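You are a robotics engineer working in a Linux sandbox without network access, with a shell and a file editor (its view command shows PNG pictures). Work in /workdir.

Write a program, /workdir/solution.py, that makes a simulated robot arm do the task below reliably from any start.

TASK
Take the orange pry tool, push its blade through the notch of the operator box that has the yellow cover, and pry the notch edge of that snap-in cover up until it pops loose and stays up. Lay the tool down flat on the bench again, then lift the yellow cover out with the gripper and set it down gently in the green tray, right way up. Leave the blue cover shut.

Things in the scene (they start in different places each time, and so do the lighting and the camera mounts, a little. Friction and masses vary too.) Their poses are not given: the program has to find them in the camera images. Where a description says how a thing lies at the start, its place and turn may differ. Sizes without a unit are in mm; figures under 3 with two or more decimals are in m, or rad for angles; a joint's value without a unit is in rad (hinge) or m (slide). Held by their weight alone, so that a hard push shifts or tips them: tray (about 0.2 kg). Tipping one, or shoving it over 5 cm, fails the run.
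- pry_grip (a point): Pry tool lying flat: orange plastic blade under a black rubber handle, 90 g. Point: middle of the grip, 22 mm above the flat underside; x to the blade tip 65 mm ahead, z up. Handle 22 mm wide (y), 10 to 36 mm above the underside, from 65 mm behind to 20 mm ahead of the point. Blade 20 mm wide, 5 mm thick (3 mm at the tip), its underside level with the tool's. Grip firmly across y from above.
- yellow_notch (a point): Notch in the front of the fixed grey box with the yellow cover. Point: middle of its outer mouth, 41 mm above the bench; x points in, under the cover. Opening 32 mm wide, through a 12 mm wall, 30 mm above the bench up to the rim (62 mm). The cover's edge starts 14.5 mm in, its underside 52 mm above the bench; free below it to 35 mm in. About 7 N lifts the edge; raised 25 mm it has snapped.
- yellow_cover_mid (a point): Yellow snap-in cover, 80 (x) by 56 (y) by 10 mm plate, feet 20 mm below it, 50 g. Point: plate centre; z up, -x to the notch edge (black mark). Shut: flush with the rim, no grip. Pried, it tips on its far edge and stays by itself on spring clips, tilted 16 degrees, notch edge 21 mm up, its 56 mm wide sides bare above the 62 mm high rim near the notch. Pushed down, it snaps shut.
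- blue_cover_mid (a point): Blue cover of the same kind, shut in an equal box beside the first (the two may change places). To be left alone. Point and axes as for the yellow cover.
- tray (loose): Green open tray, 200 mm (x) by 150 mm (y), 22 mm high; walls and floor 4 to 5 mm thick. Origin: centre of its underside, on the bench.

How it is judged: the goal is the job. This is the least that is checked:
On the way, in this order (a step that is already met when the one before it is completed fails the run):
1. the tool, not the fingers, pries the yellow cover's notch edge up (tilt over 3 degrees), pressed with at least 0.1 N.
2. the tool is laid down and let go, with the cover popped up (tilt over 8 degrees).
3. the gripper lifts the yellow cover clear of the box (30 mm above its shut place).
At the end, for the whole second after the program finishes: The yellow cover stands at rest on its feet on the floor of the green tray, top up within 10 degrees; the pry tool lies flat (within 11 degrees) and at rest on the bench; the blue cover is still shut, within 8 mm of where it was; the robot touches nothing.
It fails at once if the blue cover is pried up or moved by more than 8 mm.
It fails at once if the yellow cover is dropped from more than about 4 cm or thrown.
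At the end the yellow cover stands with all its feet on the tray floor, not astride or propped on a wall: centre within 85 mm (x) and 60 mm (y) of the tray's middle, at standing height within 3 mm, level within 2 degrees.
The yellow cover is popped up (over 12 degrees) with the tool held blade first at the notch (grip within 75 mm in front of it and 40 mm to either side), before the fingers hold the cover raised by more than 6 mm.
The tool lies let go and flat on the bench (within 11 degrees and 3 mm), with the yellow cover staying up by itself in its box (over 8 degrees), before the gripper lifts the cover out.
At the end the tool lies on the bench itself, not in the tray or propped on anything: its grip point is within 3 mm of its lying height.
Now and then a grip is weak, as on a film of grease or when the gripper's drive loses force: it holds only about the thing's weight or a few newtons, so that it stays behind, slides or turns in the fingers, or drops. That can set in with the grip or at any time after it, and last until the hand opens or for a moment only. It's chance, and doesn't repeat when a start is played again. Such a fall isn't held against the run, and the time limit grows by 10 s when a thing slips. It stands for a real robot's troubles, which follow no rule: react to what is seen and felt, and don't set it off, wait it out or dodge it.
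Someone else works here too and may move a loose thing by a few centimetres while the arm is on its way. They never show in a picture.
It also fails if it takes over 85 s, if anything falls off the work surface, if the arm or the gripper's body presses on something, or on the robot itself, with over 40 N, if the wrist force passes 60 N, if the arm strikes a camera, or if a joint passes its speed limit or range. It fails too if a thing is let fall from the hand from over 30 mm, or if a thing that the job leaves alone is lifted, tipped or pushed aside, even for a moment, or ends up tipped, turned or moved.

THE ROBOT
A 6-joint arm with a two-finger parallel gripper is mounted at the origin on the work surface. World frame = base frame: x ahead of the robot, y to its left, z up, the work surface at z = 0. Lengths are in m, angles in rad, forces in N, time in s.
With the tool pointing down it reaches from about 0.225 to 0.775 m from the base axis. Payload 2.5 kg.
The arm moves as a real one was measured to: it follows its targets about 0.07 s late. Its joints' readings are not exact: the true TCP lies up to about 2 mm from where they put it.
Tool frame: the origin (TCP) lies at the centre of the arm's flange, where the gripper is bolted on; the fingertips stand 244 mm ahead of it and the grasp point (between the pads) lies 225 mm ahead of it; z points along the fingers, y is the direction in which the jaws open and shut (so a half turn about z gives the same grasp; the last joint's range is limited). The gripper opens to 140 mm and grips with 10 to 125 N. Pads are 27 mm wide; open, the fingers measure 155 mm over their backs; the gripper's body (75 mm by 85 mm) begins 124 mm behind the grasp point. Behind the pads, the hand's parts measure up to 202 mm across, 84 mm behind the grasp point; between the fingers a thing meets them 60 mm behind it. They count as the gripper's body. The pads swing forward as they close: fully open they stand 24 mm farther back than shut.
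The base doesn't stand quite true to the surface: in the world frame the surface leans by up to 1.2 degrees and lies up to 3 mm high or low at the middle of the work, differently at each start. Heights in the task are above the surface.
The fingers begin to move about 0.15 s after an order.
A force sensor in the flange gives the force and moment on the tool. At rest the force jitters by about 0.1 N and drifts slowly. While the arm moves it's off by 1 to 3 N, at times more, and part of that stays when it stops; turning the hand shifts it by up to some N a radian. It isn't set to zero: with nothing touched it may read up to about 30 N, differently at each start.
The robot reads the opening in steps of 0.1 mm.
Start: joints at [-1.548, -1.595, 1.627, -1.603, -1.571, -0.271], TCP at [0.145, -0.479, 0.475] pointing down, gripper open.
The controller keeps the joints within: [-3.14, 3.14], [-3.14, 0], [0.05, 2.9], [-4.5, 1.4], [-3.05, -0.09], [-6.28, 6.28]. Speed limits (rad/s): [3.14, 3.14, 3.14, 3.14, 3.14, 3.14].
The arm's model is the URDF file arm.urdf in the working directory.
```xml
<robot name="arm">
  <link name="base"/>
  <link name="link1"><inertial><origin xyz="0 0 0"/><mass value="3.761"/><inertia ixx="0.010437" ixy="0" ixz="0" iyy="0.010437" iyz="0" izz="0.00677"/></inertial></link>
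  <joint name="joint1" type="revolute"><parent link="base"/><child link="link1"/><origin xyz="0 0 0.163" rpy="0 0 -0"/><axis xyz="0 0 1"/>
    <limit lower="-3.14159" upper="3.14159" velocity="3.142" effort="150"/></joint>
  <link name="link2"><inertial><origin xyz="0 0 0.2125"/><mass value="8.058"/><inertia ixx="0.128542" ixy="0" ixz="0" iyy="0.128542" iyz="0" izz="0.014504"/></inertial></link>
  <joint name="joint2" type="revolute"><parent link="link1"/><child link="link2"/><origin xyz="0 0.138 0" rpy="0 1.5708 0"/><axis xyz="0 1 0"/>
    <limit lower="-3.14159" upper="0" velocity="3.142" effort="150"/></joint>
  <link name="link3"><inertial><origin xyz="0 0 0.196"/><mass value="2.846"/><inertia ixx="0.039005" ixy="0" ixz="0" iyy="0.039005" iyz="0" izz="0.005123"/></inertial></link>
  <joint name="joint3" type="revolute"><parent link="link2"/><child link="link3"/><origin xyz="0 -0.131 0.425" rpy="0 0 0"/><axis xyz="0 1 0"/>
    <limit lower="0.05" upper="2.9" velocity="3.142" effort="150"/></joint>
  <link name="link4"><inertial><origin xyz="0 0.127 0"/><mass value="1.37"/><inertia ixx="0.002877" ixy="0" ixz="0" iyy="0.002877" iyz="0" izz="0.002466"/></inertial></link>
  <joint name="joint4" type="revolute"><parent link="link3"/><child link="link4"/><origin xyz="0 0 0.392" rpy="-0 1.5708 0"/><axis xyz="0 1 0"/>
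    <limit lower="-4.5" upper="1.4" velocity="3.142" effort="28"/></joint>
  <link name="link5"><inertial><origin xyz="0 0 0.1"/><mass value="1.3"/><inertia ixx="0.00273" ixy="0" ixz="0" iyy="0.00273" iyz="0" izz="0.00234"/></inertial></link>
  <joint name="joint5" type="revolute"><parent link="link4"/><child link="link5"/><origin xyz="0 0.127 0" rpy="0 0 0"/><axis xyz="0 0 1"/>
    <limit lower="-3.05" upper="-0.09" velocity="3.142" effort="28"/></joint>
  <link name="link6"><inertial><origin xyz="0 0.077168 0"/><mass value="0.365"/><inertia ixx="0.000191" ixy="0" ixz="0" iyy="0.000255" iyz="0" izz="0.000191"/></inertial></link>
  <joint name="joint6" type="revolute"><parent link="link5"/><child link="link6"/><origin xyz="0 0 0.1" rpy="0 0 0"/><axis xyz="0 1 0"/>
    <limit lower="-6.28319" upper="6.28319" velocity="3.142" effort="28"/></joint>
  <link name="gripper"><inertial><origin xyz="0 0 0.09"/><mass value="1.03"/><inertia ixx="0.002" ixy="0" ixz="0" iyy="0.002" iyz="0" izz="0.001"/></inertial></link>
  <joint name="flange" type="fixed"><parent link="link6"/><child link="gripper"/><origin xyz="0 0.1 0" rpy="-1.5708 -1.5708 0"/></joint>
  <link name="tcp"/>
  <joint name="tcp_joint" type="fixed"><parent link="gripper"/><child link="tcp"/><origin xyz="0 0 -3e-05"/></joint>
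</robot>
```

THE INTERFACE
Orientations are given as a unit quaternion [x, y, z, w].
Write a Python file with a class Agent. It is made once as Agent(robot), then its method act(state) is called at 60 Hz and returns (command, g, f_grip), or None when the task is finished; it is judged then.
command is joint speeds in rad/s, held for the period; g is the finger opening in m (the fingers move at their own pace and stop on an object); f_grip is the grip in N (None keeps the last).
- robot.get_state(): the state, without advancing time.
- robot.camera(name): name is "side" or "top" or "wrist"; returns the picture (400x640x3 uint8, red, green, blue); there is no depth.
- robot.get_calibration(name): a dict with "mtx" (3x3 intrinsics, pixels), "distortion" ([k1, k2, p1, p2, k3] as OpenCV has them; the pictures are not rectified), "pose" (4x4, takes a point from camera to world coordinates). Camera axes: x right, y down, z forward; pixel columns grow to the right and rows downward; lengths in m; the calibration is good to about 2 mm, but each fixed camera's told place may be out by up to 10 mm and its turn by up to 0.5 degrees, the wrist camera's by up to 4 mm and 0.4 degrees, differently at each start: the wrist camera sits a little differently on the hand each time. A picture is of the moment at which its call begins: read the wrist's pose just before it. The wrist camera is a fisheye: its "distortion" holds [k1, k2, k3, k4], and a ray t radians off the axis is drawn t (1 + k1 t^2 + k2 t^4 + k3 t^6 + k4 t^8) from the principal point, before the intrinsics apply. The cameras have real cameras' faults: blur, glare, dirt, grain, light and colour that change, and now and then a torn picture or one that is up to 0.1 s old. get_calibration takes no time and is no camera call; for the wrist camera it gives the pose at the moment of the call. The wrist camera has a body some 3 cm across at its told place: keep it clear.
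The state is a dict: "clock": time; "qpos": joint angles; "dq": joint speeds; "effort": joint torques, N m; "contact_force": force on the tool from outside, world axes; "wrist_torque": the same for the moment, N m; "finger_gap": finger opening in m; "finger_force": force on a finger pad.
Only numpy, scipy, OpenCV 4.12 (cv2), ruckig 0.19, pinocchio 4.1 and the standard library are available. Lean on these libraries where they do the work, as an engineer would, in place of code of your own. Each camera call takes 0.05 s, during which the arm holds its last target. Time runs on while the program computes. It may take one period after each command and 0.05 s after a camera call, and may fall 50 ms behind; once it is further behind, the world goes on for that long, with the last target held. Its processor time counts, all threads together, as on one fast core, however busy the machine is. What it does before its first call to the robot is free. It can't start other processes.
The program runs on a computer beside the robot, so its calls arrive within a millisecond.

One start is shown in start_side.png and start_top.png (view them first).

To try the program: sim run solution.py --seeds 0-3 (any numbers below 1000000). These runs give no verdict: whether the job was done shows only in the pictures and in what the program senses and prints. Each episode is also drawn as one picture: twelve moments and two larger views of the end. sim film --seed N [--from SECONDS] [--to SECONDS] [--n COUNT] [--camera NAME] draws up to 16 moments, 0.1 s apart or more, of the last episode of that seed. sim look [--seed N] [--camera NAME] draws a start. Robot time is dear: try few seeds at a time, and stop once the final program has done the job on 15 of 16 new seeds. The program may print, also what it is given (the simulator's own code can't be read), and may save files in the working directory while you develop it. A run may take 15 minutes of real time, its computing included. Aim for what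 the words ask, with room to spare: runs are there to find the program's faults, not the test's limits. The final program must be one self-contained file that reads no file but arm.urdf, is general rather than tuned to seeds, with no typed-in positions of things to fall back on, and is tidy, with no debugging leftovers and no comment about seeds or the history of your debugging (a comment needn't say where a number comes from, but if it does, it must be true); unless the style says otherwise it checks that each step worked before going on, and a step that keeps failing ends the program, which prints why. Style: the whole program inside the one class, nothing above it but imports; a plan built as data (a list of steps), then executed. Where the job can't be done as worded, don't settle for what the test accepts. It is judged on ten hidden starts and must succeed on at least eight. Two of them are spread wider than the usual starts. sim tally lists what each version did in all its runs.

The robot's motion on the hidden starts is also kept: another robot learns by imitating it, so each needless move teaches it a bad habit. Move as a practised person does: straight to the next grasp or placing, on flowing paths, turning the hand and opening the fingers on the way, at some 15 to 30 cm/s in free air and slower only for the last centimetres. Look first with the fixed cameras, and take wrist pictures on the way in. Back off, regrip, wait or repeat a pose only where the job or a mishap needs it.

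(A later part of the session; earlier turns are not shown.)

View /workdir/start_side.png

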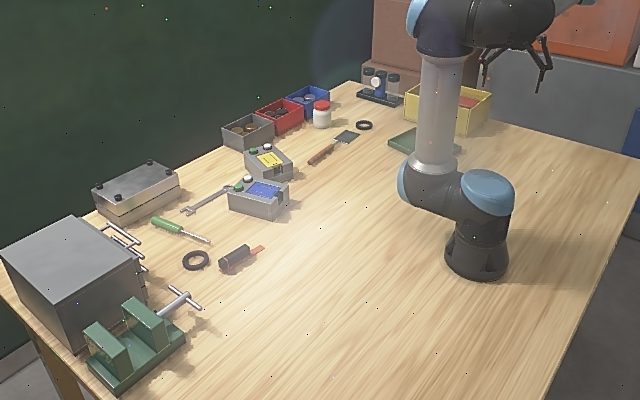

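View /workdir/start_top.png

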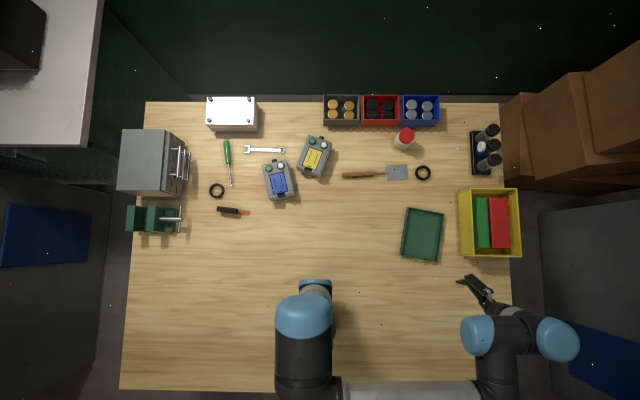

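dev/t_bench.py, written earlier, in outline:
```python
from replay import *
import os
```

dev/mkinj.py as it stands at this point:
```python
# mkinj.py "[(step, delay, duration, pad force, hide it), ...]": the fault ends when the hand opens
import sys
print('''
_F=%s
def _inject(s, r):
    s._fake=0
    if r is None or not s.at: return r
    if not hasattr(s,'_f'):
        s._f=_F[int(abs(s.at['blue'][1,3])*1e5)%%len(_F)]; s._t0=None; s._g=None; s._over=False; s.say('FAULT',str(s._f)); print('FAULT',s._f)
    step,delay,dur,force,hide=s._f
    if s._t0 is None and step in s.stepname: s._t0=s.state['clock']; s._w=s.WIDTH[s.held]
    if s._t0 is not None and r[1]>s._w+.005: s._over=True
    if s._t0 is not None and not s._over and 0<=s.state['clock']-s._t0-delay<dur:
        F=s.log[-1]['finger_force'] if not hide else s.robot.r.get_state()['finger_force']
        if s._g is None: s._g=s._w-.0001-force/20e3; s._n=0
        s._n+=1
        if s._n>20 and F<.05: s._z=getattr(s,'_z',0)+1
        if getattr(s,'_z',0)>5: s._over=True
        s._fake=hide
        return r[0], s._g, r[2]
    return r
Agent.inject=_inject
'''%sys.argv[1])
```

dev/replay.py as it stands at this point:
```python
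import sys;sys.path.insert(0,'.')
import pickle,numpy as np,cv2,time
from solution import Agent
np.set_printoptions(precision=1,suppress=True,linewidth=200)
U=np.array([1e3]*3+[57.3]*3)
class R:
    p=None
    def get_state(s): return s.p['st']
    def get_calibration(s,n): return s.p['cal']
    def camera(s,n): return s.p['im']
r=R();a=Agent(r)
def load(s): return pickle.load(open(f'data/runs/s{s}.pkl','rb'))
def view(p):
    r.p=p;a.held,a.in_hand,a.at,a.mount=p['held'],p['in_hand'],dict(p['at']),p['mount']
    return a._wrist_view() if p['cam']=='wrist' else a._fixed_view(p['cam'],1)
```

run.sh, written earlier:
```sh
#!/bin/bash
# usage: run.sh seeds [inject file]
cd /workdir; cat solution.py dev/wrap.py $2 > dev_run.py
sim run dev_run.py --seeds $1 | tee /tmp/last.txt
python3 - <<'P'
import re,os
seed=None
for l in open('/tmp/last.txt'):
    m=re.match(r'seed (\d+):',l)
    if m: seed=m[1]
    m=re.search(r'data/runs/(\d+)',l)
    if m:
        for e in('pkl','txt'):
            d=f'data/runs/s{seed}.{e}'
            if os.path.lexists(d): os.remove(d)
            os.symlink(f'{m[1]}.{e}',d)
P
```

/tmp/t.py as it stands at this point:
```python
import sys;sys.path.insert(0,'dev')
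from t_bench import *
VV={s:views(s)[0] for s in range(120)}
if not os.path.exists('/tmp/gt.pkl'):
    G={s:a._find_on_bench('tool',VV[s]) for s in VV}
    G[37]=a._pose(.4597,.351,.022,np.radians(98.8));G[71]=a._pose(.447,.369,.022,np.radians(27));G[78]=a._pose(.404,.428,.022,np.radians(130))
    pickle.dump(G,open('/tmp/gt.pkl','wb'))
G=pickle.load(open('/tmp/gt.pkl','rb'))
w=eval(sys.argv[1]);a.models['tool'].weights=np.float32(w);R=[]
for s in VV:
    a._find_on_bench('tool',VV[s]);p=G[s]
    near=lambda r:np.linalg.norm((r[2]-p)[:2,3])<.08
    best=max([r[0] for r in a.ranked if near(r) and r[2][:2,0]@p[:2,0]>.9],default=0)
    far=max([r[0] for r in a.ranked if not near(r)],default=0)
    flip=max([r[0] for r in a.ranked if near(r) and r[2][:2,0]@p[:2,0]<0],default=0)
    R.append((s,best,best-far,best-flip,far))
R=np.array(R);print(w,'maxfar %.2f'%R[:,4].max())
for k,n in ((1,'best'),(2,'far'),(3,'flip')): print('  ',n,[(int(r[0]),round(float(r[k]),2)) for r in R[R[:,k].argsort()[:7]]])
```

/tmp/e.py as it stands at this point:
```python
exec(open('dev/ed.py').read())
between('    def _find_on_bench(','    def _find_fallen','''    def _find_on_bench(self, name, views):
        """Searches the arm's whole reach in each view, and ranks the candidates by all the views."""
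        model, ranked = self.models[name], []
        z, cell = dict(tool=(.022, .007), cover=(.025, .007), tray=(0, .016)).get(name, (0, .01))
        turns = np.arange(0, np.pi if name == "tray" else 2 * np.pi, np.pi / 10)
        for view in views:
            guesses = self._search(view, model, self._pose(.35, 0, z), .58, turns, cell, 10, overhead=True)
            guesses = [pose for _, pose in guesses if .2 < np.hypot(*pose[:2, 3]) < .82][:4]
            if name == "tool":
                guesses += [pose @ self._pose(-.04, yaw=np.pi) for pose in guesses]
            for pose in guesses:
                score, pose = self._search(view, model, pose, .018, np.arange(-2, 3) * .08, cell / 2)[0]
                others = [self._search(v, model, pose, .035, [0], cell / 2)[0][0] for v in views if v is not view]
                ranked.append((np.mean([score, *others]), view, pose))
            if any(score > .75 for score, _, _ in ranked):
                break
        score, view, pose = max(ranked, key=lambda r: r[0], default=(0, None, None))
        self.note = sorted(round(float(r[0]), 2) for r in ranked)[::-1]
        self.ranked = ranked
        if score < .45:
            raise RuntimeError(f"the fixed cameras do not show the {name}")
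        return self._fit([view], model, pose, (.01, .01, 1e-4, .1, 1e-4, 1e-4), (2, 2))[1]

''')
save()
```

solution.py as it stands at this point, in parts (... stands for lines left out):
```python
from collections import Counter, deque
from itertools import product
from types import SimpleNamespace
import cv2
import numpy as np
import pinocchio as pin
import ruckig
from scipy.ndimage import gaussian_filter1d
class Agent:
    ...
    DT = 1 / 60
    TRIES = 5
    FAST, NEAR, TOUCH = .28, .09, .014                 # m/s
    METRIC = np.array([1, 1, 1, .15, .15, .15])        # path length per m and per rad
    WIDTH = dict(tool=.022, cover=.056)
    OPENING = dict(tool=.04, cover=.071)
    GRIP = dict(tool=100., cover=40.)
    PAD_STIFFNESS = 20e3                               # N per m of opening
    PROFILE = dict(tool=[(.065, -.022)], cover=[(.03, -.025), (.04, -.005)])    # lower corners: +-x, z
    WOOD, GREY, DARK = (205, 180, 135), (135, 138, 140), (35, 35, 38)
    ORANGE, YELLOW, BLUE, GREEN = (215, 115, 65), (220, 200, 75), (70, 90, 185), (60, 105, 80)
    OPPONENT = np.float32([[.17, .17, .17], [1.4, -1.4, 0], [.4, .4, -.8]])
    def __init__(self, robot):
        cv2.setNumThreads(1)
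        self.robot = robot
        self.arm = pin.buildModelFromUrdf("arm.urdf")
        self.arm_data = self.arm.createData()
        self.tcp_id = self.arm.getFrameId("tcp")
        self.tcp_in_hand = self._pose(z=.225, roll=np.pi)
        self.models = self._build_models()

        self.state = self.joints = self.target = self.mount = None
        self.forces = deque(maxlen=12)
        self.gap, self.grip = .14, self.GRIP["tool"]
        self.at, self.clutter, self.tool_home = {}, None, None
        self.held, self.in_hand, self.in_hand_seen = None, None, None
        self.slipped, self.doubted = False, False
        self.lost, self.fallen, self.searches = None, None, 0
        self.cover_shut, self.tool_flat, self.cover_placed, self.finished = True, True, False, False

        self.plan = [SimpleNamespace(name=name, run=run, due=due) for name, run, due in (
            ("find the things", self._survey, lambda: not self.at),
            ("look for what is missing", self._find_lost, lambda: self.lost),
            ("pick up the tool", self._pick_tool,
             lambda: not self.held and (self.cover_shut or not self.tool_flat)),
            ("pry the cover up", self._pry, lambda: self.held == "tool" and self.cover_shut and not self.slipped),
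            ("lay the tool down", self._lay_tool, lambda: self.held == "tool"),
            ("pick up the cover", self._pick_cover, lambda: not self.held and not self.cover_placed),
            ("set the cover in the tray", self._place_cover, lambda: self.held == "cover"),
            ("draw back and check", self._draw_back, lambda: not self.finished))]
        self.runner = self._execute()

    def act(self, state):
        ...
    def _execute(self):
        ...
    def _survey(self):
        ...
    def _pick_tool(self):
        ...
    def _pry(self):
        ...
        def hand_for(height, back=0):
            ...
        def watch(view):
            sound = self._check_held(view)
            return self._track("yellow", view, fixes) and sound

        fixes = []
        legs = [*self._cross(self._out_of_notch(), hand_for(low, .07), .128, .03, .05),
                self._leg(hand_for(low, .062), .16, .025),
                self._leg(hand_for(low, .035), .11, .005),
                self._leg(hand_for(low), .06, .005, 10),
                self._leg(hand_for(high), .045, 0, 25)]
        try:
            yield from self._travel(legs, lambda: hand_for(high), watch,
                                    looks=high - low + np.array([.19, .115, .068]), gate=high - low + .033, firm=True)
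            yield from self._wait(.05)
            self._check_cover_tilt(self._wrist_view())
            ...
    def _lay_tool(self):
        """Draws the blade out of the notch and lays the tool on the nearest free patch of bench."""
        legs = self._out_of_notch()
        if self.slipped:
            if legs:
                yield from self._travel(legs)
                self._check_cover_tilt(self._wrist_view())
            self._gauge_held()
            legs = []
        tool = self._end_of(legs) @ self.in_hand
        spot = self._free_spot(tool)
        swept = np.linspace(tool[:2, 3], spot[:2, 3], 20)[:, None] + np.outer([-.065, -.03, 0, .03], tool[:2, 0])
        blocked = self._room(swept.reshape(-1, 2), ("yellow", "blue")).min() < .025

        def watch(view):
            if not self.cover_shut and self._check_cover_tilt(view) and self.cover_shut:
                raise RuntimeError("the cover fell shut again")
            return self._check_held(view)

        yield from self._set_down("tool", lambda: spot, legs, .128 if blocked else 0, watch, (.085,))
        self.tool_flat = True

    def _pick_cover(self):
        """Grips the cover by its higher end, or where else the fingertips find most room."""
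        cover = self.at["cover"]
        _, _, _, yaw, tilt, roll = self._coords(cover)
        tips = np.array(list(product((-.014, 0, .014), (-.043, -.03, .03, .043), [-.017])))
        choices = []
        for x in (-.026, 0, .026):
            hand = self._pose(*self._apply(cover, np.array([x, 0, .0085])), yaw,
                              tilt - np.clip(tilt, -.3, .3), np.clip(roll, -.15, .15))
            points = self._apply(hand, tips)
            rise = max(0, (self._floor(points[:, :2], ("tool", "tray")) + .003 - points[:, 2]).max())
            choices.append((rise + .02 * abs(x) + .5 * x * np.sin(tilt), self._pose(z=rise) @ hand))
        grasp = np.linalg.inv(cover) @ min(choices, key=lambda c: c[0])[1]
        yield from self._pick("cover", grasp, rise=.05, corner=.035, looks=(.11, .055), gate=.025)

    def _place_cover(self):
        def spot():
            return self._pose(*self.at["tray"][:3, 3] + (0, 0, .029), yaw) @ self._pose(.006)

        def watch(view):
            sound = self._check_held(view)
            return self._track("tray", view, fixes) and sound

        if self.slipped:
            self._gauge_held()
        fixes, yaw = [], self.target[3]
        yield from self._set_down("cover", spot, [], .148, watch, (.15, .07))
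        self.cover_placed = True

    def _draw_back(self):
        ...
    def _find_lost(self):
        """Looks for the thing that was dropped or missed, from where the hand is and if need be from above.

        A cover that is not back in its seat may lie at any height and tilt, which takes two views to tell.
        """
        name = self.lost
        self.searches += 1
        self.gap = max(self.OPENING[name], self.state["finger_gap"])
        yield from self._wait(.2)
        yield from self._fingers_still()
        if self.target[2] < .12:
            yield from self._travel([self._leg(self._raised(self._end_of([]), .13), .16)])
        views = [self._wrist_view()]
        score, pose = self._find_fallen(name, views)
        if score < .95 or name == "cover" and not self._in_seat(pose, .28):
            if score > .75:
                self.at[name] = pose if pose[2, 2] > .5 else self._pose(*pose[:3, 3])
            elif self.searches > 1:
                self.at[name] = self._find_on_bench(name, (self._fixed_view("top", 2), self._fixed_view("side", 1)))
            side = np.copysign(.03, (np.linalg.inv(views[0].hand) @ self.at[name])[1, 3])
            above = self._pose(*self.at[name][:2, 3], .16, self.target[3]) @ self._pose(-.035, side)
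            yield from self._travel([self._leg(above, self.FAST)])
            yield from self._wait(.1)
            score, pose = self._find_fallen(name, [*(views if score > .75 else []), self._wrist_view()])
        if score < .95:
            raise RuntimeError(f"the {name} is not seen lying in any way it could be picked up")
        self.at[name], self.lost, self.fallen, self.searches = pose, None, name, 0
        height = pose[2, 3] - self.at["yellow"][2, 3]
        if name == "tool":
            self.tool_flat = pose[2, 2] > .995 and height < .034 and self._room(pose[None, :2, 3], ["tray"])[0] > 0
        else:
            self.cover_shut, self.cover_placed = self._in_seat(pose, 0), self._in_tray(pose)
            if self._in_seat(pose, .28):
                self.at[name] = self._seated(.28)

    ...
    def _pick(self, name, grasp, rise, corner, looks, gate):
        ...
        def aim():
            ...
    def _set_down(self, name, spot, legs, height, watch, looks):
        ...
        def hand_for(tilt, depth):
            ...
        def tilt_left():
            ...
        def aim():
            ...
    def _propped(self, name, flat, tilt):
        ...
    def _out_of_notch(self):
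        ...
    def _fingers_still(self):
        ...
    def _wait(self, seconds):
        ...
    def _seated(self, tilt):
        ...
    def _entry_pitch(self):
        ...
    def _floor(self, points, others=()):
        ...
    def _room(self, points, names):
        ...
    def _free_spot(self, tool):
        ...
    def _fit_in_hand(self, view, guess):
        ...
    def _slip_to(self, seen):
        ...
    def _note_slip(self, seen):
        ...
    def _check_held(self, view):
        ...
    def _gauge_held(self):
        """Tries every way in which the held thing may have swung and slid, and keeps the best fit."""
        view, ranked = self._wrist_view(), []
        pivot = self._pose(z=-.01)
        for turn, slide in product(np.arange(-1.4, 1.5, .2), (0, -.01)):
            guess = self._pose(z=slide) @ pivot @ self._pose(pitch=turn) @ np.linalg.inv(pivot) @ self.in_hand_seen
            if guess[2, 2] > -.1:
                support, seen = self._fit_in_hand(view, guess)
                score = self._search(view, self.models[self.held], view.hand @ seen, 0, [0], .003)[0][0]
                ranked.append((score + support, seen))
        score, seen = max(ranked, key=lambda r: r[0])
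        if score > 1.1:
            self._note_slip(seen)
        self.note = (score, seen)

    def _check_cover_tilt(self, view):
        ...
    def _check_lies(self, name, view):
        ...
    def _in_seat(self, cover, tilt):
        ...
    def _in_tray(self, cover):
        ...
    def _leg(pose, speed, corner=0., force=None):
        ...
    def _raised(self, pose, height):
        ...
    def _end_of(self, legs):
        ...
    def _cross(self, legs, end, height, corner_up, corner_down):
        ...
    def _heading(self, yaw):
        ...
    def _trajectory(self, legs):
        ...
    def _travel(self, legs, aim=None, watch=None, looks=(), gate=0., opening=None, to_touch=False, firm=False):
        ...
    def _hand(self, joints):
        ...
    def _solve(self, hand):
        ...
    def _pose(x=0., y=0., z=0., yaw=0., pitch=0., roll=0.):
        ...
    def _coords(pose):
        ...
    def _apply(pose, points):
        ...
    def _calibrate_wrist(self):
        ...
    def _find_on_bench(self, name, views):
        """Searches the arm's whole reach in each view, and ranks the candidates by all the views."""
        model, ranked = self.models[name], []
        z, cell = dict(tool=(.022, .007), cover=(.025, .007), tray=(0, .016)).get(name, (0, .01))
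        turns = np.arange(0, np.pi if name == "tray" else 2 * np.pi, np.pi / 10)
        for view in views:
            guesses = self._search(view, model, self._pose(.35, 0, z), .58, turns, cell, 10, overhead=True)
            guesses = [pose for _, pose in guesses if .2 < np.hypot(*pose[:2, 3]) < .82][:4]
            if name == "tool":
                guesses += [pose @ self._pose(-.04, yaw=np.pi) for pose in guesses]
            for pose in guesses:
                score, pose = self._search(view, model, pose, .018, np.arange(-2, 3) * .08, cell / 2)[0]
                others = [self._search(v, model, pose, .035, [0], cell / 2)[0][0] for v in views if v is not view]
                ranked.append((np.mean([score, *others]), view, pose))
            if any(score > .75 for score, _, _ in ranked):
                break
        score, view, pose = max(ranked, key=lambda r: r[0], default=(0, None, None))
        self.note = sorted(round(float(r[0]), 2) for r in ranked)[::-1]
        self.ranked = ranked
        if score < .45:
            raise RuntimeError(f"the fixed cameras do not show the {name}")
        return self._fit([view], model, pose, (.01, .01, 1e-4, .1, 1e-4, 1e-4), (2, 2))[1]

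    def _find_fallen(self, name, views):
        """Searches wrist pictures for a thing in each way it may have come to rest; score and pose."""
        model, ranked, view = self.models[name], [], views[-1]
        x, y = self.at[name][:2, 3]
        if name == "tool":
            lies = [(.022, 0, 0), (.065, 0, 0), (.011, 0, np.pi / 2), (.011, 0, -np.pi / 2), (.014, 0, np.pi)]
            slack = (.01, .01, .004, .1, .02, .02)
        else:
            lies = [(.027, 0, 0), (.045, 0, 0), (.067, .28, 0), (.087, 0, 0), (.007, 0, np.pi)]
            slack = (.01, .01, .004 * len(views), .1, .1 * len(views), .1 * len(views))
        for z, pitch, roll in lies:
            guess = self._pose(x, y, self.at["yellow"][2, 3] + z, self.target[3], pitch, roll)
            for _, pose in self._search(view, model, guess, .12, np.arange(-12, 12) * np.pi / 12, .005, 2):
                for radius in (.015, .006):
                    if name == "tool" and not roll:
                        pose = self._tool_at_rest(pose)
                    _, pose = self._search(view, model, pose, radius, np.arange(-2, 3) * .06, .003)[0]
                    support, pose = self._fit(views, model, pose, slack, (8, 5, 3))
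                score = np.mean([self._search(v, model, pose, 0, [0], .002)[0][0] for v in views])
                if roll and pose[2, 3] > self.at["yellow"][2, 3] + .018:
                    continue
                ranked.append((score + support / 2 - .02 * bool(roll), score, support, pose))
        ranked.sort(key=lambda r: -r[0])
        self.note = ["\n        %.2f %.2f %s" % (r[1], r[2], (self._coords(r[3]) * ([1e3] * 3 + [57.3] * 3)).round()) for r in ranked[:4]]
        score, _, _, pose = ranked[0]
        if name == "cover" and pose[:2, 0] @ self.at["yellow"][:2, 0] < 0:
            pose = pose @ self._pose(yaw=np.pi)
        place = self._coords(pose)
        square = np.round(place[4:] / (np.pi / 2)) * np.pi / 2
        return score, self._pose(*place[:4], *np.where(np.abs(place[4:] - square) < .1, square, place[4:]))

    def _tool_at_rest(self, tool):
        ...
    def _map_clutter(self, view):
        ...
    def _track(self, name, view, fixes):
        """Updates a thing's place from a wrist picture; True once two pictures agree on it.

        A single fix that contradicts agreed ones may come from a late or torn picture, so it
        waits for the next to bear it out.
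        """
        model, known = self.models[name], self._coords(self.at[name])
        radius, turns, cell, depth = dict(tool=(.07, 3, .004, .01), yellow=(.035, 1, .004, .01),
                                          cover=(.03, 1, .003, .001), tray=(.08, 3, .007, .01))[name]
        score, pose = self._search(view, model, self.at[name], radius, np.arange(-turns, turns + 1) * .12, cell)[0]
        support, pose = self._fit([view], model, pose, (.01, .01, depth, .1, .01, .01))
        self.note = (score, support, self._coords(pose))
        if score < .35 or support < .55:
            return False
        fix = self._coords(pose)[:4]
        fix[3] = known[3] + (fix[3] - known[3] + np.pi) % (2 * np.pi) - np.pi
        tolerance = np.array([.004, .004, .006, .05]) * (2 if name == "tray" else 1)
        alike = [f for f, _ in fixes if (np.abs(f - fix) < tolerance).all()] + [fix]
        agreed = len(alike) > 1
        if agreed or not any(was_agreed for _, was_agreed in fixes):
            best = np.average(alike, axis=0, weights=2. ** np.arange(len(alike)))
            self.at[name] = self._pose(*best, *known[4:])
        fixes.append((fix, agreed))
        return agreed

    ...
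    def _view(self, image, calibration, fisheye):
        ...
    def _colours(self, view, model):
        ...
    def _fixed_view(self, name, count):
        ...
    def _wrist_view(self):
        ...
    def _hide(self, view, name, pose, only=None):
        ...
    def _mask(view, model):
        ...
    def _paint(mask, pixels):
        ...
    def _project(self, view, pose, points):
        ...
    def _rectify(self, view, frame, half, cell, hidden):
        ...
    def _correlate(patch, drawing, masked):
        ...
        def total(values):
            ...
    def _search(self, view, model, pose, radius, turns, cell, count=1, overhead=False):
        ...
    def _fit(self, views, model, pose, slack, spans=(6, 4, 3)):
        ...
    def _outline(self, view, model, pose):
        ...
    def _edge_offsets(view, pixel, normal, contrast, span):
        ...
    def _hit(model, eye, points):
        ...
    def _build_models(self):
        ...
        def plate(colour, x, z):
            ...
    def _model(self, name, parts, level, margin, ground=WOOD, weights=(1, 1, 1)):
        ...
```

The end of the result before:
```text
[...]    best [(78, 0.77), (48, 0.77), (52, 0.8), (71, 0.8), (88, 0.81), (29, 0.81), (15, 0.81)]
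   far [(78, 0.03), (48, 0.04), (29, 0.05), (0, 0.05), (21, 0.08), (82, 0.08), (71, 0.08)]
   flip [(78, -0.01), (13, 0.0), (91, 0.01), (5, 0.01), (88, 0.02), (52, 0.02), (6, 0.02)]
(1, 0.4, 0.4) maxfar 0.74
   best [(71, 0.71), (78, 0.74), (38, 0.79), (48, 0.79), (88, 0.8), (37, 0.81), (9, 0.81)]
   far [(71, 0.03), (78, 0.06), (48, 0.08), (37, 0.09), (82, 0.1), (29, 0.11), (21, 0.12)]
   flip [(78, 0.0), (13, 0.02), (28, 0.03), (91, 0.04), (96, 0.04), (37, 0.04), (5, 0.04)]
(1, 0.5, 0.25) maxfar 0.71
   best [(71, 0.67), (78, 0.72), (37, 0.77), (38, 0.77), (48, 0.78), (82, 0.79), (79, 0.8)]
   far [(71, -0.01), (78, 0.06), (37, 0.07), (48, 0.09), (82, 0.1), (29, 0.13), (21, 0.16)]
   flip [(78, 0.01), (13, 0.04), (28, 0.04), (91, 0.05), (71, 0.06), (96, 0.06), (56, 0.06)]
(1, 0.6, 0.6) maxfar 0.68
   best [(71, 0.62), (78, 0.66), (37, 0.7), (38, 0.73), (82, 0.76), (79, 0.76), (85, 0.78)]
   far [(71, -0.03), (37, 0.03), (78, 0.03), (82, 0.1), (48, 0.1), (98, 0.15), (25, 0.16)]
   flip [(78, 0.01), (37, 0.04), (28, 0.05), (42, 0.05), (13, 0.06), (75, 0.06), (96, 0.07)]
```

```bash
cd /workdir && sed -i 's/ranked.append((np.mean(\[score, \*others\]), view, pose))/ranked.append((self.mix(np.array([score, *others])), view, pose))/' solution.py && sed -i 's/^w=eval(sys.argv\[1\]);/k=float(sys.argv[2]);a.mix=lambda x:k*x.max()+(1-k)*x.min();w=eval(sys.argv[1]);/; s/print(w,/print(w,sys.argv[2],/' /tmp/t.py && sed -i 's/^VV=/a.mix=np.mean\nVV=/' /tmp/t.py && for w in "(1,1,1) 1" "(1,1,1) .75" "(1,.7,.7) 1" "(1,.7,.7) .75" "(1,.5,.5) 1" "(1,.5,.5) .75" "(1,.7,0) .8" "(1,.7,1) .8"; do python3 /tmp/t.py $w & done; wait
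```

```text
(1, 0.7, 0.7) .75 maxfar 0.72
   best [(71, 0.67), (78, 0.73), (37, 0.74), (38, 0.77), (48, 0.78), (82, 0.78), (97, 0.78)]
   far [(71, -0.01), (37, 0.08), (78, 0.08), (48, 0.1), (98, 0.14), (112, 0.15), (29, 0.17)]
   flip [(78, 0.03), (37, 0.05), (13, 0.06), (75, 0.07), (42, 0.07), (28, 0.07), (55, 0.07)]
(1, 0.7, 1) .8 maxfar 0.74
   best [(71, 0.7), (78, 0.74), (37, 0.76), (48, 0.78), (38, 0.78), (97, 0.78), (72, 0.78)]
   far [(71, 0.03), (78, 0.08), (37, 0.09), (103, 0.1), (115, 0.12), (72, 0.12), (98, 0.13)]
   flip [(78, 0.04), (37, 0.06), (55, 0.06), (75, 0.06), (13, 0.06), (5, 0.07), (28, 0.07)]
(1, 0.7, 0.7) 1 maxfar 0.76
   best [(71, 0.74), (48, 0.78), (97, 0.78), (115, 0.8), (103, 0.81), (72, 0.82), (37, 0.82)]
   far [(71, 0.02), (48, 0.09), (37, 0.13), (112, 0.13), (98, 0.13), (3, 0.14), (94, 0.15)]
   flip [(5, 0.03), (55, 0.04), (37, 0.05), (13, 0.05), (29, 0.05), (78, 0.06), (91, 0.06)]
(1, 0.5, 0.5) .75 maxfar 0.73
   best [(71, 0.72), (78, 0.77), (48, 0.79), (38, 0.8), (97, 0.8), (9, 0.81), (82, 0.82)]
   far [(71, -0.01), (48, 0.08), (78, 0.09), (37, 0.11), (82, 0.12), (29, 0.12), (98, 0.14)]
   flip [(78, 0.02), (13, 0.03), (91, 0.04), (75, 0.04), (5, 0.04), (55, 0.04), (28, 0.05)]
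(1, 1, 1) .75 maxfar 0.70
   best [(71, 0.66), (37, 0.71), (78, 0.71), (38, 0.75), (82, 0.76), (72, 0.76), (97, 0.77)]
   far [(71, 0.04), (37, 0.07), (78, 0.09), (103, 0.1), (115, 0.11), (48, 0.13), (98, 0.14)]
   flip [(78, 0.06), (37, 0.07), (13, 0.08), (96, 0.1), (75, 0.11), (28, 0.11), (5, 0.11)]
(1, 0.7, 0) .8 maxfar 0.72
   best [(71, 0.68), (37, 0.75), (78, 0.77), (48, 0.77), (82, 0.78), (97, 0.79), (38, 0.79)]
   far [(71, -0.04), (37, 0.05), (48, 0.09), (78, 0.12), (82, 0.12), (29, 0.14), (98, 0.15)]
   flip [(37, 0.04), (78, 0.04), (13, 0.06), (5, 0.06), (42, 0.06), (96, 0.07), (28, 0.08)]
(1, 0.5, 0.5) 1 maxfar 0.76
   best [(71, 0.77), (48, 0.79), (97, 0.8), (9, 0.81), (115, 0.82), (112, 0.82), (29, 0.82)]
   far [(48, 0.07), (29, 0.09), (71, 0.09), (78, 0.11), (3, 0.11), (98, 0.13), (82, 0.13)]
   flip [(5, 0.01), (91, 0.02), (55, 0.02), (75, 0.02), (13, 0.03), (29, 0.03), (109, 0.03)]
(1, 1, 1) 1 maxfar 0.75
   best [(71, 0.73), (72, 0.76), (97, 0.77), (48, 0.78), (115, 0.8), (103, 0.8), (39, 0.8)]
   far [(115, 0.04), (103, 0.07), (71, 0.1), (48, 0.12), (37, 0.13), (97, 0.14), (98, 0.15)]
   flip [(5, 0.05), (13, 0.05), (3, 0.07), (58, 0.08), (29, 0.08), (55, 0.08), (91, 0.09)]
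```

```bash
cd /workdir && cat > /tmp/e.py <<'E'
exec(open('dev/ed.py').read())
rep('''                others = [self._search(v, model, pose, .035, [0], cell / 2)[0][0] for v in views if v is not view]
                ranked.append((self.mix(np.array([score, *others])), view, pose))
            if any(score > .75 for''','''                scores = [score] + [self._search(v, model, pose, .035, [0], cell / 2)[0][0] for v in views if v is not view]
                ranked.append((.85 * max(scores) + .15 * min(scores), view, pose))
            if any(score > .78 for''')
rep('''        """Searches the arm's whole reach in each view, and ranks the candidates by all the views."""''',
'''        """Searches the arm's whole reach. Glare may spoil one view, so the clearer one counts most."""''')
rep('''            guesses = [pose for _, pose in guesses if .2 < np.hypot(*pose[:2, 3]) < .82][:4]
''','''            guesses = [pose for _, pose in guesses if .2 < np.hypot(*pose[:2, 3]) < .82
                       and all(np.linalg.norm(pose[:2, 3] - place) > .06 for place in self.ruled_out)][:4]
''')
rep("self.lost, self.fallen, self.searches = None, None, 0","self.lost, self.fallen, self.ruled_out = None, None, []")
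between("        name = self.lost\n","        height = pose[2, 3] - self.at","""        name = self.lost
        self.gap = max(self.OPENING[name], self.state["finger_gap"])
        yield from self._wait(.2)
        yield from self._fingers_still()
        if self.target[2] < .12:
            yield from self._travel([self._leg(self._raised(self._end_of([]), .13), .16)])
        if self.ruled_out:
            self.at[name] = self._find_on_bench(name, (self._fixed_view("top", 2), self._fixed_view("side", 1)))
            score, views = 0, []
        else:
            views = [self._wrist_view()]
            score, pose = self._find_fallen(name, views)
        if score < 1.2 or name == "cover" and not self._in_seat(pose, .28):
            if score > .95:
                self.at[name] = pose if pose[2, 2] > .5 else self._pose(*pose[:3, 3])
            side = np.copysign(.03, (np.linalg.inv(self._end_of([])) @ self.at[name])[1, 3])
            above = self._pose(*self.at[name][:2, 3], .16, self.target[3]) @ self._pose(-.035, side)
            yield from self._travel(self._cross([], above, 0, 0, 0))
            yield from self._wait(.1)
            score, pose = self._find_fallen(name, [*(views if score > .95 else []), self._wrist_view()])
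        if score < 1.05:
            self.ruled_out.append(self.at[name][:2, 3])
            raise RuntimeError(f"the {name} is not seen lying in any way it could be picked up")
        self.at[name], self.lost, self.fallen, self.ruled_out = pose, None, name, []
""")
between("                score = np.mean([self._search(v, model, pose, 0, [0], .002)","        if name == \"cover\" and pose[:2, 0]","""                score = np.mean([self._search(v, model, pose, 0, [0], .002)[0][0] for v in views])
                ends = self._apply(pose, np.outer([-.04, 0, .04], (1, 0, 0)))[:, :2]
                if support > .6 and -.012 < pose[2, 3] - bench and pose[2, 3] < (bench + .018 if roll else self._floor(ends).max() + .05):
                    ranked.append((score + support / 2 - .02 * bool(roll), pose))
        self.note = ["\\n        %.2f %s" % (r[0], (self._coords(r[1]) * ([1e3] * 3 + [57.3] * 3)).round()) for r in sorted(ranked, key=lambda r: -r[0])[:4]]
        score, pose = max(ranked, key=lambda r: r[0], default=(0, self.at[name]))
""")
rep("""        x, y = self.at[name][:2, 3]
""","""        (x, y), bench = self.at[name][:2, 3], self.at["yellow"][2, 3]
""")
rep("""self._pose(x, y, self.at["yellow"][2, 3] + z, self.target[3], pitch, roll)""","""self._pose(x, y, bench + z, self.target[3], pitch, roll)""")
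rep('''"""Grips the cover by its higher end, or where else the fingertips find most room."""''','''"""Grips the cover as near its middle as leaves the pads 10 mm of its sides."""''')
rep("for x in (-.026, 0, .026):","for x in np.arange(-7, 8) * .004:")
rep("choices.append((rise + .02 * abs(x) + .5 * x * np.sin(tilt), self._pose(z=rise) @ hand))","choices.append((max(rise, .0035) + .05 * abs(x), self._pose(z=rise) @ hand))")
rep("if score > 1.1:\n            self._note_slip","if score > 1:\n            self._note_slip")
rep('''        yield from self._set_down("cover", spot, [], .148, watch, (.15, .07))
''','''        away = np.linalg.norm(spot()[:2, 3] - self.target[:2]) > .06
        yield from self._set_down("cover", spot, [], .148 if away else 0, watch, (.15, .07))
''')
save()
E
python3 /tmp/e.py; cat > /tmp/t.py <<'E'
import sys;sys.path.insert(0,'dev')
from t_bench import *
VV={s:views(s)[0] for s in range(120)}
for name in('yellow','blue','tray'):
  R=[]
  for s in VV:
    p=a._find_on_bench(name,VV[s][:1]);n=a.note+[0];R.append((s,n[0],n[0]-n[1],*(a._coords(p)*U)[[0,1,3]]))
  R=np.array(R);print(name,R[:,3:].min(0),R[:,3:].max(0))
  for k,n in ((1,'best'),(2,'far')): print('  ',n,[(int(r[0]),round(float(r[k]),2)) for r in R[R[:,k].argsort()[:7]]])
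G=pickle.load(open('/tmp/gt.pkl','rb'))
for s in VV:
    p=a._find_on_bench('tool',VV[s]);e=a._coords(np.linalg.inv(G[s])@p)*U
    if np.abs(e).max()>8: print(s,e)
c=np.array([a._coords(g)*U for g in G.values()]);print(c.min(0),c.max(0))
E
python3 /tmp/t.py
```

```text
yellow [ 401.4 -222.7  -40.4] [675.  218.9  34.6]
   best [(21, 0.75), (11, 0.78), (56, 0.79), (82, 0.79), (105, 0.8), (73, 0.8), (79, 0.8)]
   far [(56, 0.28), (74, 0.32), (69, 0.36), (86, 0.36), (75, 0.37), (96, 0.37), (38, 0.38)]
blue [ 392.1 -191.2  -30.2] [617.5 227.4  33.9]
   best [(82, 0.86), (98, 0.87), (0, 0.88), (11, 0.88), (20, 0.88), (39, 0.88), (15, 0.88)]
   far [(98, 0.16), (83, 0.17), (116, 0.17), (45, 0.18), (87, 0.18), (86, 0.18), (68, 0.19)]
tray [ 334.3 -476.6   -8.9] [ 601.1 -186.   172.6]
   best [(39, 0.71), (15, 0.74), (11, 0.81), (53, 0.82), (82, 0.82), (30, 0.83), (84, 0.84)]
   far [(15, 0.17), (39, 0.22), (30, 0.24), (11, 0.27), (43, 0.28), (60, 0.28), (17, 0.28)]
48 [ 10.3 -29.2  -0.    2.9   0.   -0. ]
82 [  0.5 -14.7  -0.   -1.7   0.    0. ]
[ 279.6  170.8   22.  -179.6   -0.    -0. ] [586.9 463.2  22.  179.1   0.    0. ]
```

```bash
cd /workdir && sed -i 's/if score < .35 or support < .55:/if score < .35 or support < .6:/' solution.py && python3 dev/mkinj.py "[('set the',.9,99,-0.5,0)]" > /tmp/inj.py; dev/run.sh 36,37,71,78 /tmp/inj.py; for s in 36 37 71 78; do echo "## $s"; sed -n '/pick up the cover/,$p' data/runs/s$s.txt | cut -c1-150; done
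```

```text
seed 36: ran (20.07 s, 0.35 s of it while the program computed)
  peaks (forces smoothed over 0.04 s; joint_speed as a share of its limit): {'wrist_N': 11.86, 'joint_speed': 0.73}
  printed:
    FAULT ('set the', 0.9, 99, -0.5, 0)
    Done: the cover stands in the tray and the tool lies on the bench.
    data/runs/1799219405366778709
seed 37: ran (20.42 s, 0.41 s of it while the program computed)
  peaks (forces smoothed over 0.04 s; joint_speed as a share of its limit): {'wrist_N': 9.18, 'joint_speed': 0.49}
  printed:
    FAULT ('set the', 0.9, 99, -0.5, 0)
    Done: the cover stands in the tray and the tool lies on the bench.
    data/runs/1799219403660739095
seed 71: ran (20.66 s, 0.36 s of it while the program computed)
  peaks (forces smoothed over 0.04 s; joint_speed as a share of its limit): {'wrist_N': 12.9, 'joint_speed': 0.32}; upsets: ['pry_tool was moved 26 mm at 3.5 s']
  printed:
    FAULT ('set the', 0.9, 99, -0.5, 0)
    Done: the cover stands in the tray and the tool lies on the bench.
    data/runs/1799219402054560756
seed 78: ran (21.44 s, 0.36 s of it while the program computed)
  peaks (forces smoothed over 0.04 s; joint_speed as a share of its limit): {'wrist_N': 9.52, 'joint_speed': 0.49}; upsets: ['pry_tool was moved 18 mm at 3.9 s']
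  printed:
    FAULT ('set the', 0.9, 99, -0.5, 0)
    Done: the cover stands in the tray and the tool lies on the bench.
    data/runs/1799219404754783505
seed 36 drawn, picture: /workdir/pics/film_55_36.png
seed 37 drawn, picture: /workdir/pics/film_55_37.png
seed 71 drawn, picture: /workdir/pics/film_55_71.png
seed 78 drawn, picture: /workdir/pics/film_55_78.png
4 run
## 36
11.90 == pick up the cover
13.03   _track cover 0.40 0.53 [658.3   1.2  72.2  14.7  16.1   1.7] -> False | pic 15 z136 v27 12ms
13.25   _track cover 0.60 1.00 [633.6  -6.2  74.2  15.   15.6  -2.1] -> False | pic 16 z133 v24 16ms
13.43   _track cover 0.82 0.92 [634.   -6.2  74.7  15.2  15.9   0. ] -> True | pic 17 z116 v14 20ms
14.43 == set the cover in the tray
16.17   _check_held  0.86 [-0.1  0.  -0.1  0.  -1.6  0. ] -> True | pic 19 z148 v28 2ms
16.17   _track tray 0.90 1.00 [ 566.6 -364.5    0.7   -5.3    0.2    0.1] -> False | pic 19 z148 v28 28ms
16.58   _check_held  0.98 [-0.3  0.  -1.   0.  -0.6  0. ] -> True | pic 20 z104 v18 4ms
16.58   _track tray 0.89 1.00 [ 564.8 -363.1    1.8   -5.1    0.    -0.3] -> True | pic 20 z104 v18 32ms
17.23   _check_held  1.00 [-0.5  0.   2.   0.   0.5  0. ] -> True | pic 21 z45 v2 8ms
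17.57   _check_lies cover 0.97 [-0.6  0.3  0.8  0.1 -0.2 -0.3] -> None | pic 22 z45 v0 8ms
17.57 == draw back and check
18.57   _check_lies cover 1.00 [ 1.1 -0.1  1.5  0.   0.  -0.2] -> None | pic 23 z125 v0 4ms
## 37
12.34 == pick up the cover
13.38   _track cover 0.96 0.93 [655.2  47.3  68.  -22.3  15.7  -0. ] -> False | pic 15 z135 v22 24ms
13.61   _track cover 0.95 1.00 [654.7  47.3  68.6 -22.4  15.9  -0. ] -> True | pic 16 z128 v22 16ms
14.71 == set the cover in the tray
16.51   _check_held  0.94 [-0.   0.   1.   0.   0.3  0. ] -> True | pic 18 z148 v28 0ms
16.51   _track tray 0.87 0.98 [ 456.  -275.     4.2    6.    -0.1   -0.1] -> False | pic 18 z148 v28 24ms
16.91   _check_held  1.00 [ 0.   0.   1.5  0.  -0.3  0. ] -> True | pic 19 z109 v18 4ms
16.91   _track tray 0.91 1.00 [ 455.  -275.     3.3    6.6   -0.    -0.1] -> True | pic 19 z109 v18 24ms
17.59   _check_held  1.00 [0.1 0.  2.4 0.  0.1 0. ] -> True | pic 20 z47 v2 8ms
17.93   _check_lies cover 1.00 [-0.2  0.2  0.4 -0.2 -0.3 -0.1] -> None | pic 21 z47 v0 8ms
17.93 == draw back and check
18.93   _check_lies cover 1.00 [ 0.7 -0.5  0.2 -0.  -1.1 -1.5] -> None | pic 22 z127 v0 12ms
## 71
12.61 == pick up the cover
13.64   _track cover 0.93 0.88 [507.5 -79.4  69.2  17.9  15.7  -0.3] -> False | pic 15 z135 v22 20ms
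13.88   _track cover 0.89 0.65 [507.8 -79.7  70.9  18.   15.8  -0. ] -> True | pic 16 z130 v22 20ms
14.97 == set the cover in the tray
16.76   _check_held  0.86 [-0.1  0.   1.3  0.  -0.8  0. ] -> True | pic 18 z148 v28 8ms
16.76   _track tray 0.75 1.00 [ 388.5 -438.9   -2.    11.3    0.1    0. ] -> False | pic 18 z148 v28 32ms
17.16   _check_held  0.86 [-0.2  0.   1.1  0.  -1.4  0. ] -> True | pic 19 z102 v19 4ms
17.16   _track tray 0.69 1.00 [ 387.6 -436.2    0.5   11.    -0.    -0.2] -> True | pic 19 z102 v19 20ms
17.82   _check_held  0.92 [-0.2  0.   3.   0.  -0.   0. ] -> True | pic 20 z44 v2 5ms
18.16   _check_lies cover 0.91 [-0.4 -0.3  2.5 -0.8  0.9 -1.2] -> None | pic 21 z44 v0 8ms
18.16 == draw back and check
19.16   _check_lies cover 0.87 [ 0.5 -0.2  2.6 -0.1  1.3 -0.9] -> None | pic 22 z124 v0 8ms
## 78
12.74 == pick up the cover
13.74   _track cover 0.97 1.00 [664.4 146.9  72.  -13.7  15.8   0.2] -> False | pic 15 z135 v22 12ms
13.96   _track cover 0.92 0.99 [663.9 146.7  72.8 -13.8  15.9  -0. ] -> True | pic 16 z132 v24 20ms
15.07 == set the cover in the tray
17.41   _check_held  1.00 [ 0.   0.   0.9  0.  -0.2  0. ] -> True | pic 18 z148 v28 4ms
17.41   _track tray 0.95 0.96 [ 475.3 -357.9   -4.6   -5.    -0.     0.1] -> False | pic 18 z148 v28 24ms
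17.81   _check_held  1.00 [ 0.1  0.   1.4  0.  -0.4  0. ] -> True | pic 19 z100 v20 4ms
17.81   _track tray 0.95 1.00 [ 474.4 -357.9   -6.2   -5.     0.1    0. ] -> True | pic 19 z100 v20 24ms
18.61   _check_held  1.00 [0.  0.  1.7 0.  0.2 0. ] -> True | pic 20 z36 v1 8ms
18.94   _check_lies cover 1.00 [-0.1  0.3  0.5  0.2 -0.8  0.5] -> None | pic 21 z36 v0 12ms
18.94 == draw back and check
19.94   _check_lies cover 1.00 [-0.1 -0.4 -0.2  0.1 -1.2 -0.7] -> None | pic 22 z116 v0 8ms
```

```bash
cd /workdir && cat > dev/t_tilt.py <<'E'
from replay import *
m=a.models['cover']
for s in map(int,sys.argv[1:]):
    L,P=load(s);T=open(f'data/runs/s{s}.txt').read().split('\n')
    for l in T:
        if '_check_cover_tilt' not in l: continue
        i=int(l.split('| pic ')[1].split()[0]);v=view(P[i]);out=[]
        g=[a._search(v,m,a._seated(.17),.021,[0],.003)[0][1]]+[a._seated(t) for t in (0,.28,.42)]
        for p in g:
            sup,po=a._fit([v],m,p,(.005,.005,.004,.02,.2,.01));out.append('%.2f %4.1f'%(sup,a._coords(po)[4]*57.3))
        print(s,i,' | '.join(out))
E
python3 dev/t_tilt.py $(seq 0 12) $(seq 19 38) 71 78
```

```text
0 13 0.97 23.5 | 0.95 23.2 | 0.97 23.5 | 0.97 23.9
0 14 0.96 18.5 | 0.95 18.0 | 0.99 18.8 | 0.66 27.8
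1 13 1.00 25.1 | 0.98 24.5 | 1.00 25.2 | 1.00 25.5
1 14 1.00 18.0 | 1.00 17.6 | 1.00 18.3 | 1.00 18.6
2 13 1.00 24.2 | 1.00 23.9 | 1.00 24.6 | 1.00 24.8
2 14 1.00 16.9 | 1.00 16.4 | 1.00 17.2 | 1.00 17.5
3 13 0.98 24.4 | 0.98 23.9 | 0.98 24.8 | 0.98 25.2
3 14 0.91 15.4 | 0.91 15.0 | 0.91 15.6 | 0.89 21.3
4 13 0.98 24.1 | 1.00 23.5 | 0.98 24.3 | 0.98 24.6
4 14 1.00 17.9 | 1.00 17.6 | 1.00 18.1 | 1.00 18.5
5 13 1.00 24.5 | 1.00 24.3 | 1.00 24.8 | 1.00 24.9
5 14 1.00 17.1 | 1.00 16.6 | 1.00 17.3 | 1.00 17.5
6 13 1.00 23.7 | 1.00 23.3 | 1.00 24.0 | 1.00 24.2
6 14 0.99 17.7 | 1.00 17.2 | 0.97 17.9 | 0.97 18.1
7 13 0.95 22.5 | 0.95 22.1 | 0.95 22.9 | 0.95 23.0
7 14 1.00 15.7 | 1.00 15.4 | 1.00 15.9 | 0.63 29.0
8 13 1.00 24.4 | 1.00 24.2 | 1.00 24.6 | 1.00 24.8
8 14 1.00 17.5 | 1.00 17.0 | 1.00 17.8 | 1.00 18.1
9 13 1.00 23.9 | 0.93 18.0 | 1.00 24.9 | 0.97 25.3
9 14 0.89 16.1 | 0.89 15.7 | 0.89 16.4 | 0.89 16.7
10 13 1.00 24.4 | 1.00 24.2 | 1.00 24.7 | 1.00 24.8
10 14 1.00 17.9 | 1.00 17.5 | 1.00 18.1 | 1.00 18.5
11 11 1.00 22.1 | 1.00 21.5 | 1.00 22.4 | 1.00 22.8
11 12 0.99 17.1 | 0.99 16.6 | 0.99 17.3 | 0.97 17.5
12 13 1.00 22.8 | 1.00 22.3 | 1.00 23.1 | 1.00 23.3
12 14 0.93 15.6 | 0.93 15.1 | 0.93 15.9 | 0.95 17.4
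19 19 1.00 21.0 | 1.00 20.3 | 1.00 21.2 | 1.00 21.5
19 20 0.99 15.4 | 1.00 14.9 | 0.99 15.6 | 1.00 15.9
20 19 1.00 19.9 | 1.00 19.3 | 1.00 20.1 | 1.00 20.4
20 20 1.00 16.2 | 1.00 15.6 | 1.00 16.5 | 0.97 16.8
21 11 0.94 22.9 | 0.94 22.3 | 0.94 23.2 | 0.94 23.5
21 12 0.97 17.4 | 0.63  1.3 | 0.97 17.5 | 0.82 22.9
22 11 0.95 22.8 | 0.95 22.1 | 0.95 23.0 | 0.95 23.2
22 12 0.96 16.8 | 0.96 16.4 | 0.96 16.9 | 0.79 22.5
23 11 0.72 34.3 | 0.75 -0.1 | 0.90 25.6 | 0.90 25.9
23 12 0.88 19.2 | 0.88 18.8 | 0.89 19.4 | 0.91 19.7
24 21 0.87 24.7 | 0.79 23.8 | 0.82 24.8 | 0.84 25.3
24 22 0.79 19.1 | 0.79 18.9 | 0.82 19.3 | 0.87 19.8
25 11 0.94 23.6 | 1.00 23.9 | 0.94 24.5 | 0.94 24.8
25 12 0.80 17.7 | 0.93 18.2 | 0.89 22.8 | 0.87 23.1
26 11 1.00 20.3 | 1.00 19.7 | 1.00 20.8 | 1.00 21.1
26 12 0.96 17.2 | 0.95 16.9 | 0.96 17.5 | 0.96 17.7
27 11 1.00 22.4 | 0.98 22.0 | 0.98 22.7 | 0.97 23.1
27 12 0.91 17.7 | 0.91 17.3 | 0.92 18.0 | 0.92 18.3
28 11 1.00 22.4 | 1.00 21.9 | 1.00 22.9 | 1.00 23.2
28 12 0.87 19.0 | 0.88 18.5 | 0.87 19.2 | 0.87 19.5
29 11 0.94 21.5 | 0.92 21.3 | 0.92 22.9 | 0.94 23.4
29 12 0.93 17.1 | 0.93 16.7 | 0.93 17.3 | 0.93 17.4
30 11 1.00 22.1 | 1.00 21.7 | 1.00 22.5 | 1.00 23.0
30 12 0.97 15.8 | 0.99 15.3 | 0.96 16.1 | 0.96 16.4
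31 11 1.00  0.6 | 1.00 -0.6 | 1.00  2.2 | 0.92  9.8
31 12 1.00 -0.4 | 1.00 -1.2 | 0.99  0.2 | 0.64 19.4
31 28 1.00 22.4 | 1.00 22.0 | 1.00 22.7 | 1.00 22.9
31 29 1.00 16.6 | 1.00 16.2 | 1.00 16.9 | 1.00 17.3
32 11 1.00  0.8 | 1.00 -0.1 | 1.00  1.9 | 0.95  3.2
32 12 1.00 -0.1 | 1.00 -0.8 | 0.99  0.5 | 0.61 20.6
32 23 1.00 20.9 | 1.00 20.5 | 1.00 21.4 | 1.00 21.8
32 24 1.00 16.5 | 1.00 16.0 | 1.00 16.7 | 0.99 17.0
33 18 1.00 22.4 | 1.00 22.0 | 1.00 22.7 | 1.00 22.9
33 19 1.00 17.3 | 1.00 16.9 | 1.00 17.6 | 0.97 17.9
34 11 1.00  0.4 | 1.00 -0.9 | 1.00  1.8 | 0.95  3.5
34 12 0.97  0.0 | 1.00 -0.8 | 0.96  1.2 | 0.58 22.2
34 23 0.97 23.6 | 0.97 23.2 | 0.97 23.9 | 0.97 24.3
34 24 0.96 17.3 | 0.97 16.9 | 0.96 17.5 | 0.95 17.7
35 11 0.95 16.4 | 0.91 10.4 | 0.95 19.1 | 0.95 20.8
35 12 1.00 15.7 | 1.00 15.1 | 1.00 15.9 | 1.00 16.2
36 11 0.98 24.9 | 0.79 -11.5 | 0.98 25.1 | 0.98 25.4
36 12 0.96 17.9 | 0.97 17.4 | 0.93 18.2 | 0.93 18.4
37 11 1.00 19.9 | 1.00 19.4 | 0.97 20.3 | 0.97 20.9
37 12 1.00 16.6 | 1.00 16.1 | 1.00 16.9 | 0.99 17.4
38 11 1.00 22.5 | 1.00 22.1 | 1.00 22.8 | 1.00 23.3
38 12 0.93 15.9 | 0.95 15.6 | 0.93 16.0 | 0.91 16.3
71 11 0.89 20.1 | 0.85 19.4 | 0.84 20.4 | 0.85 20.9
71 12 0.83 15.6 | 0.82 15.1 | 0.87 15.8 | 0.87 16.0
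78 11 1.00 21.0 | 1.00 20.4 | 1.00 21.3 | 1.00 21.9
78 12 1.00 17.3 | 1.00 16.8 | 1.00 17.7 | 1.00 17.8
```

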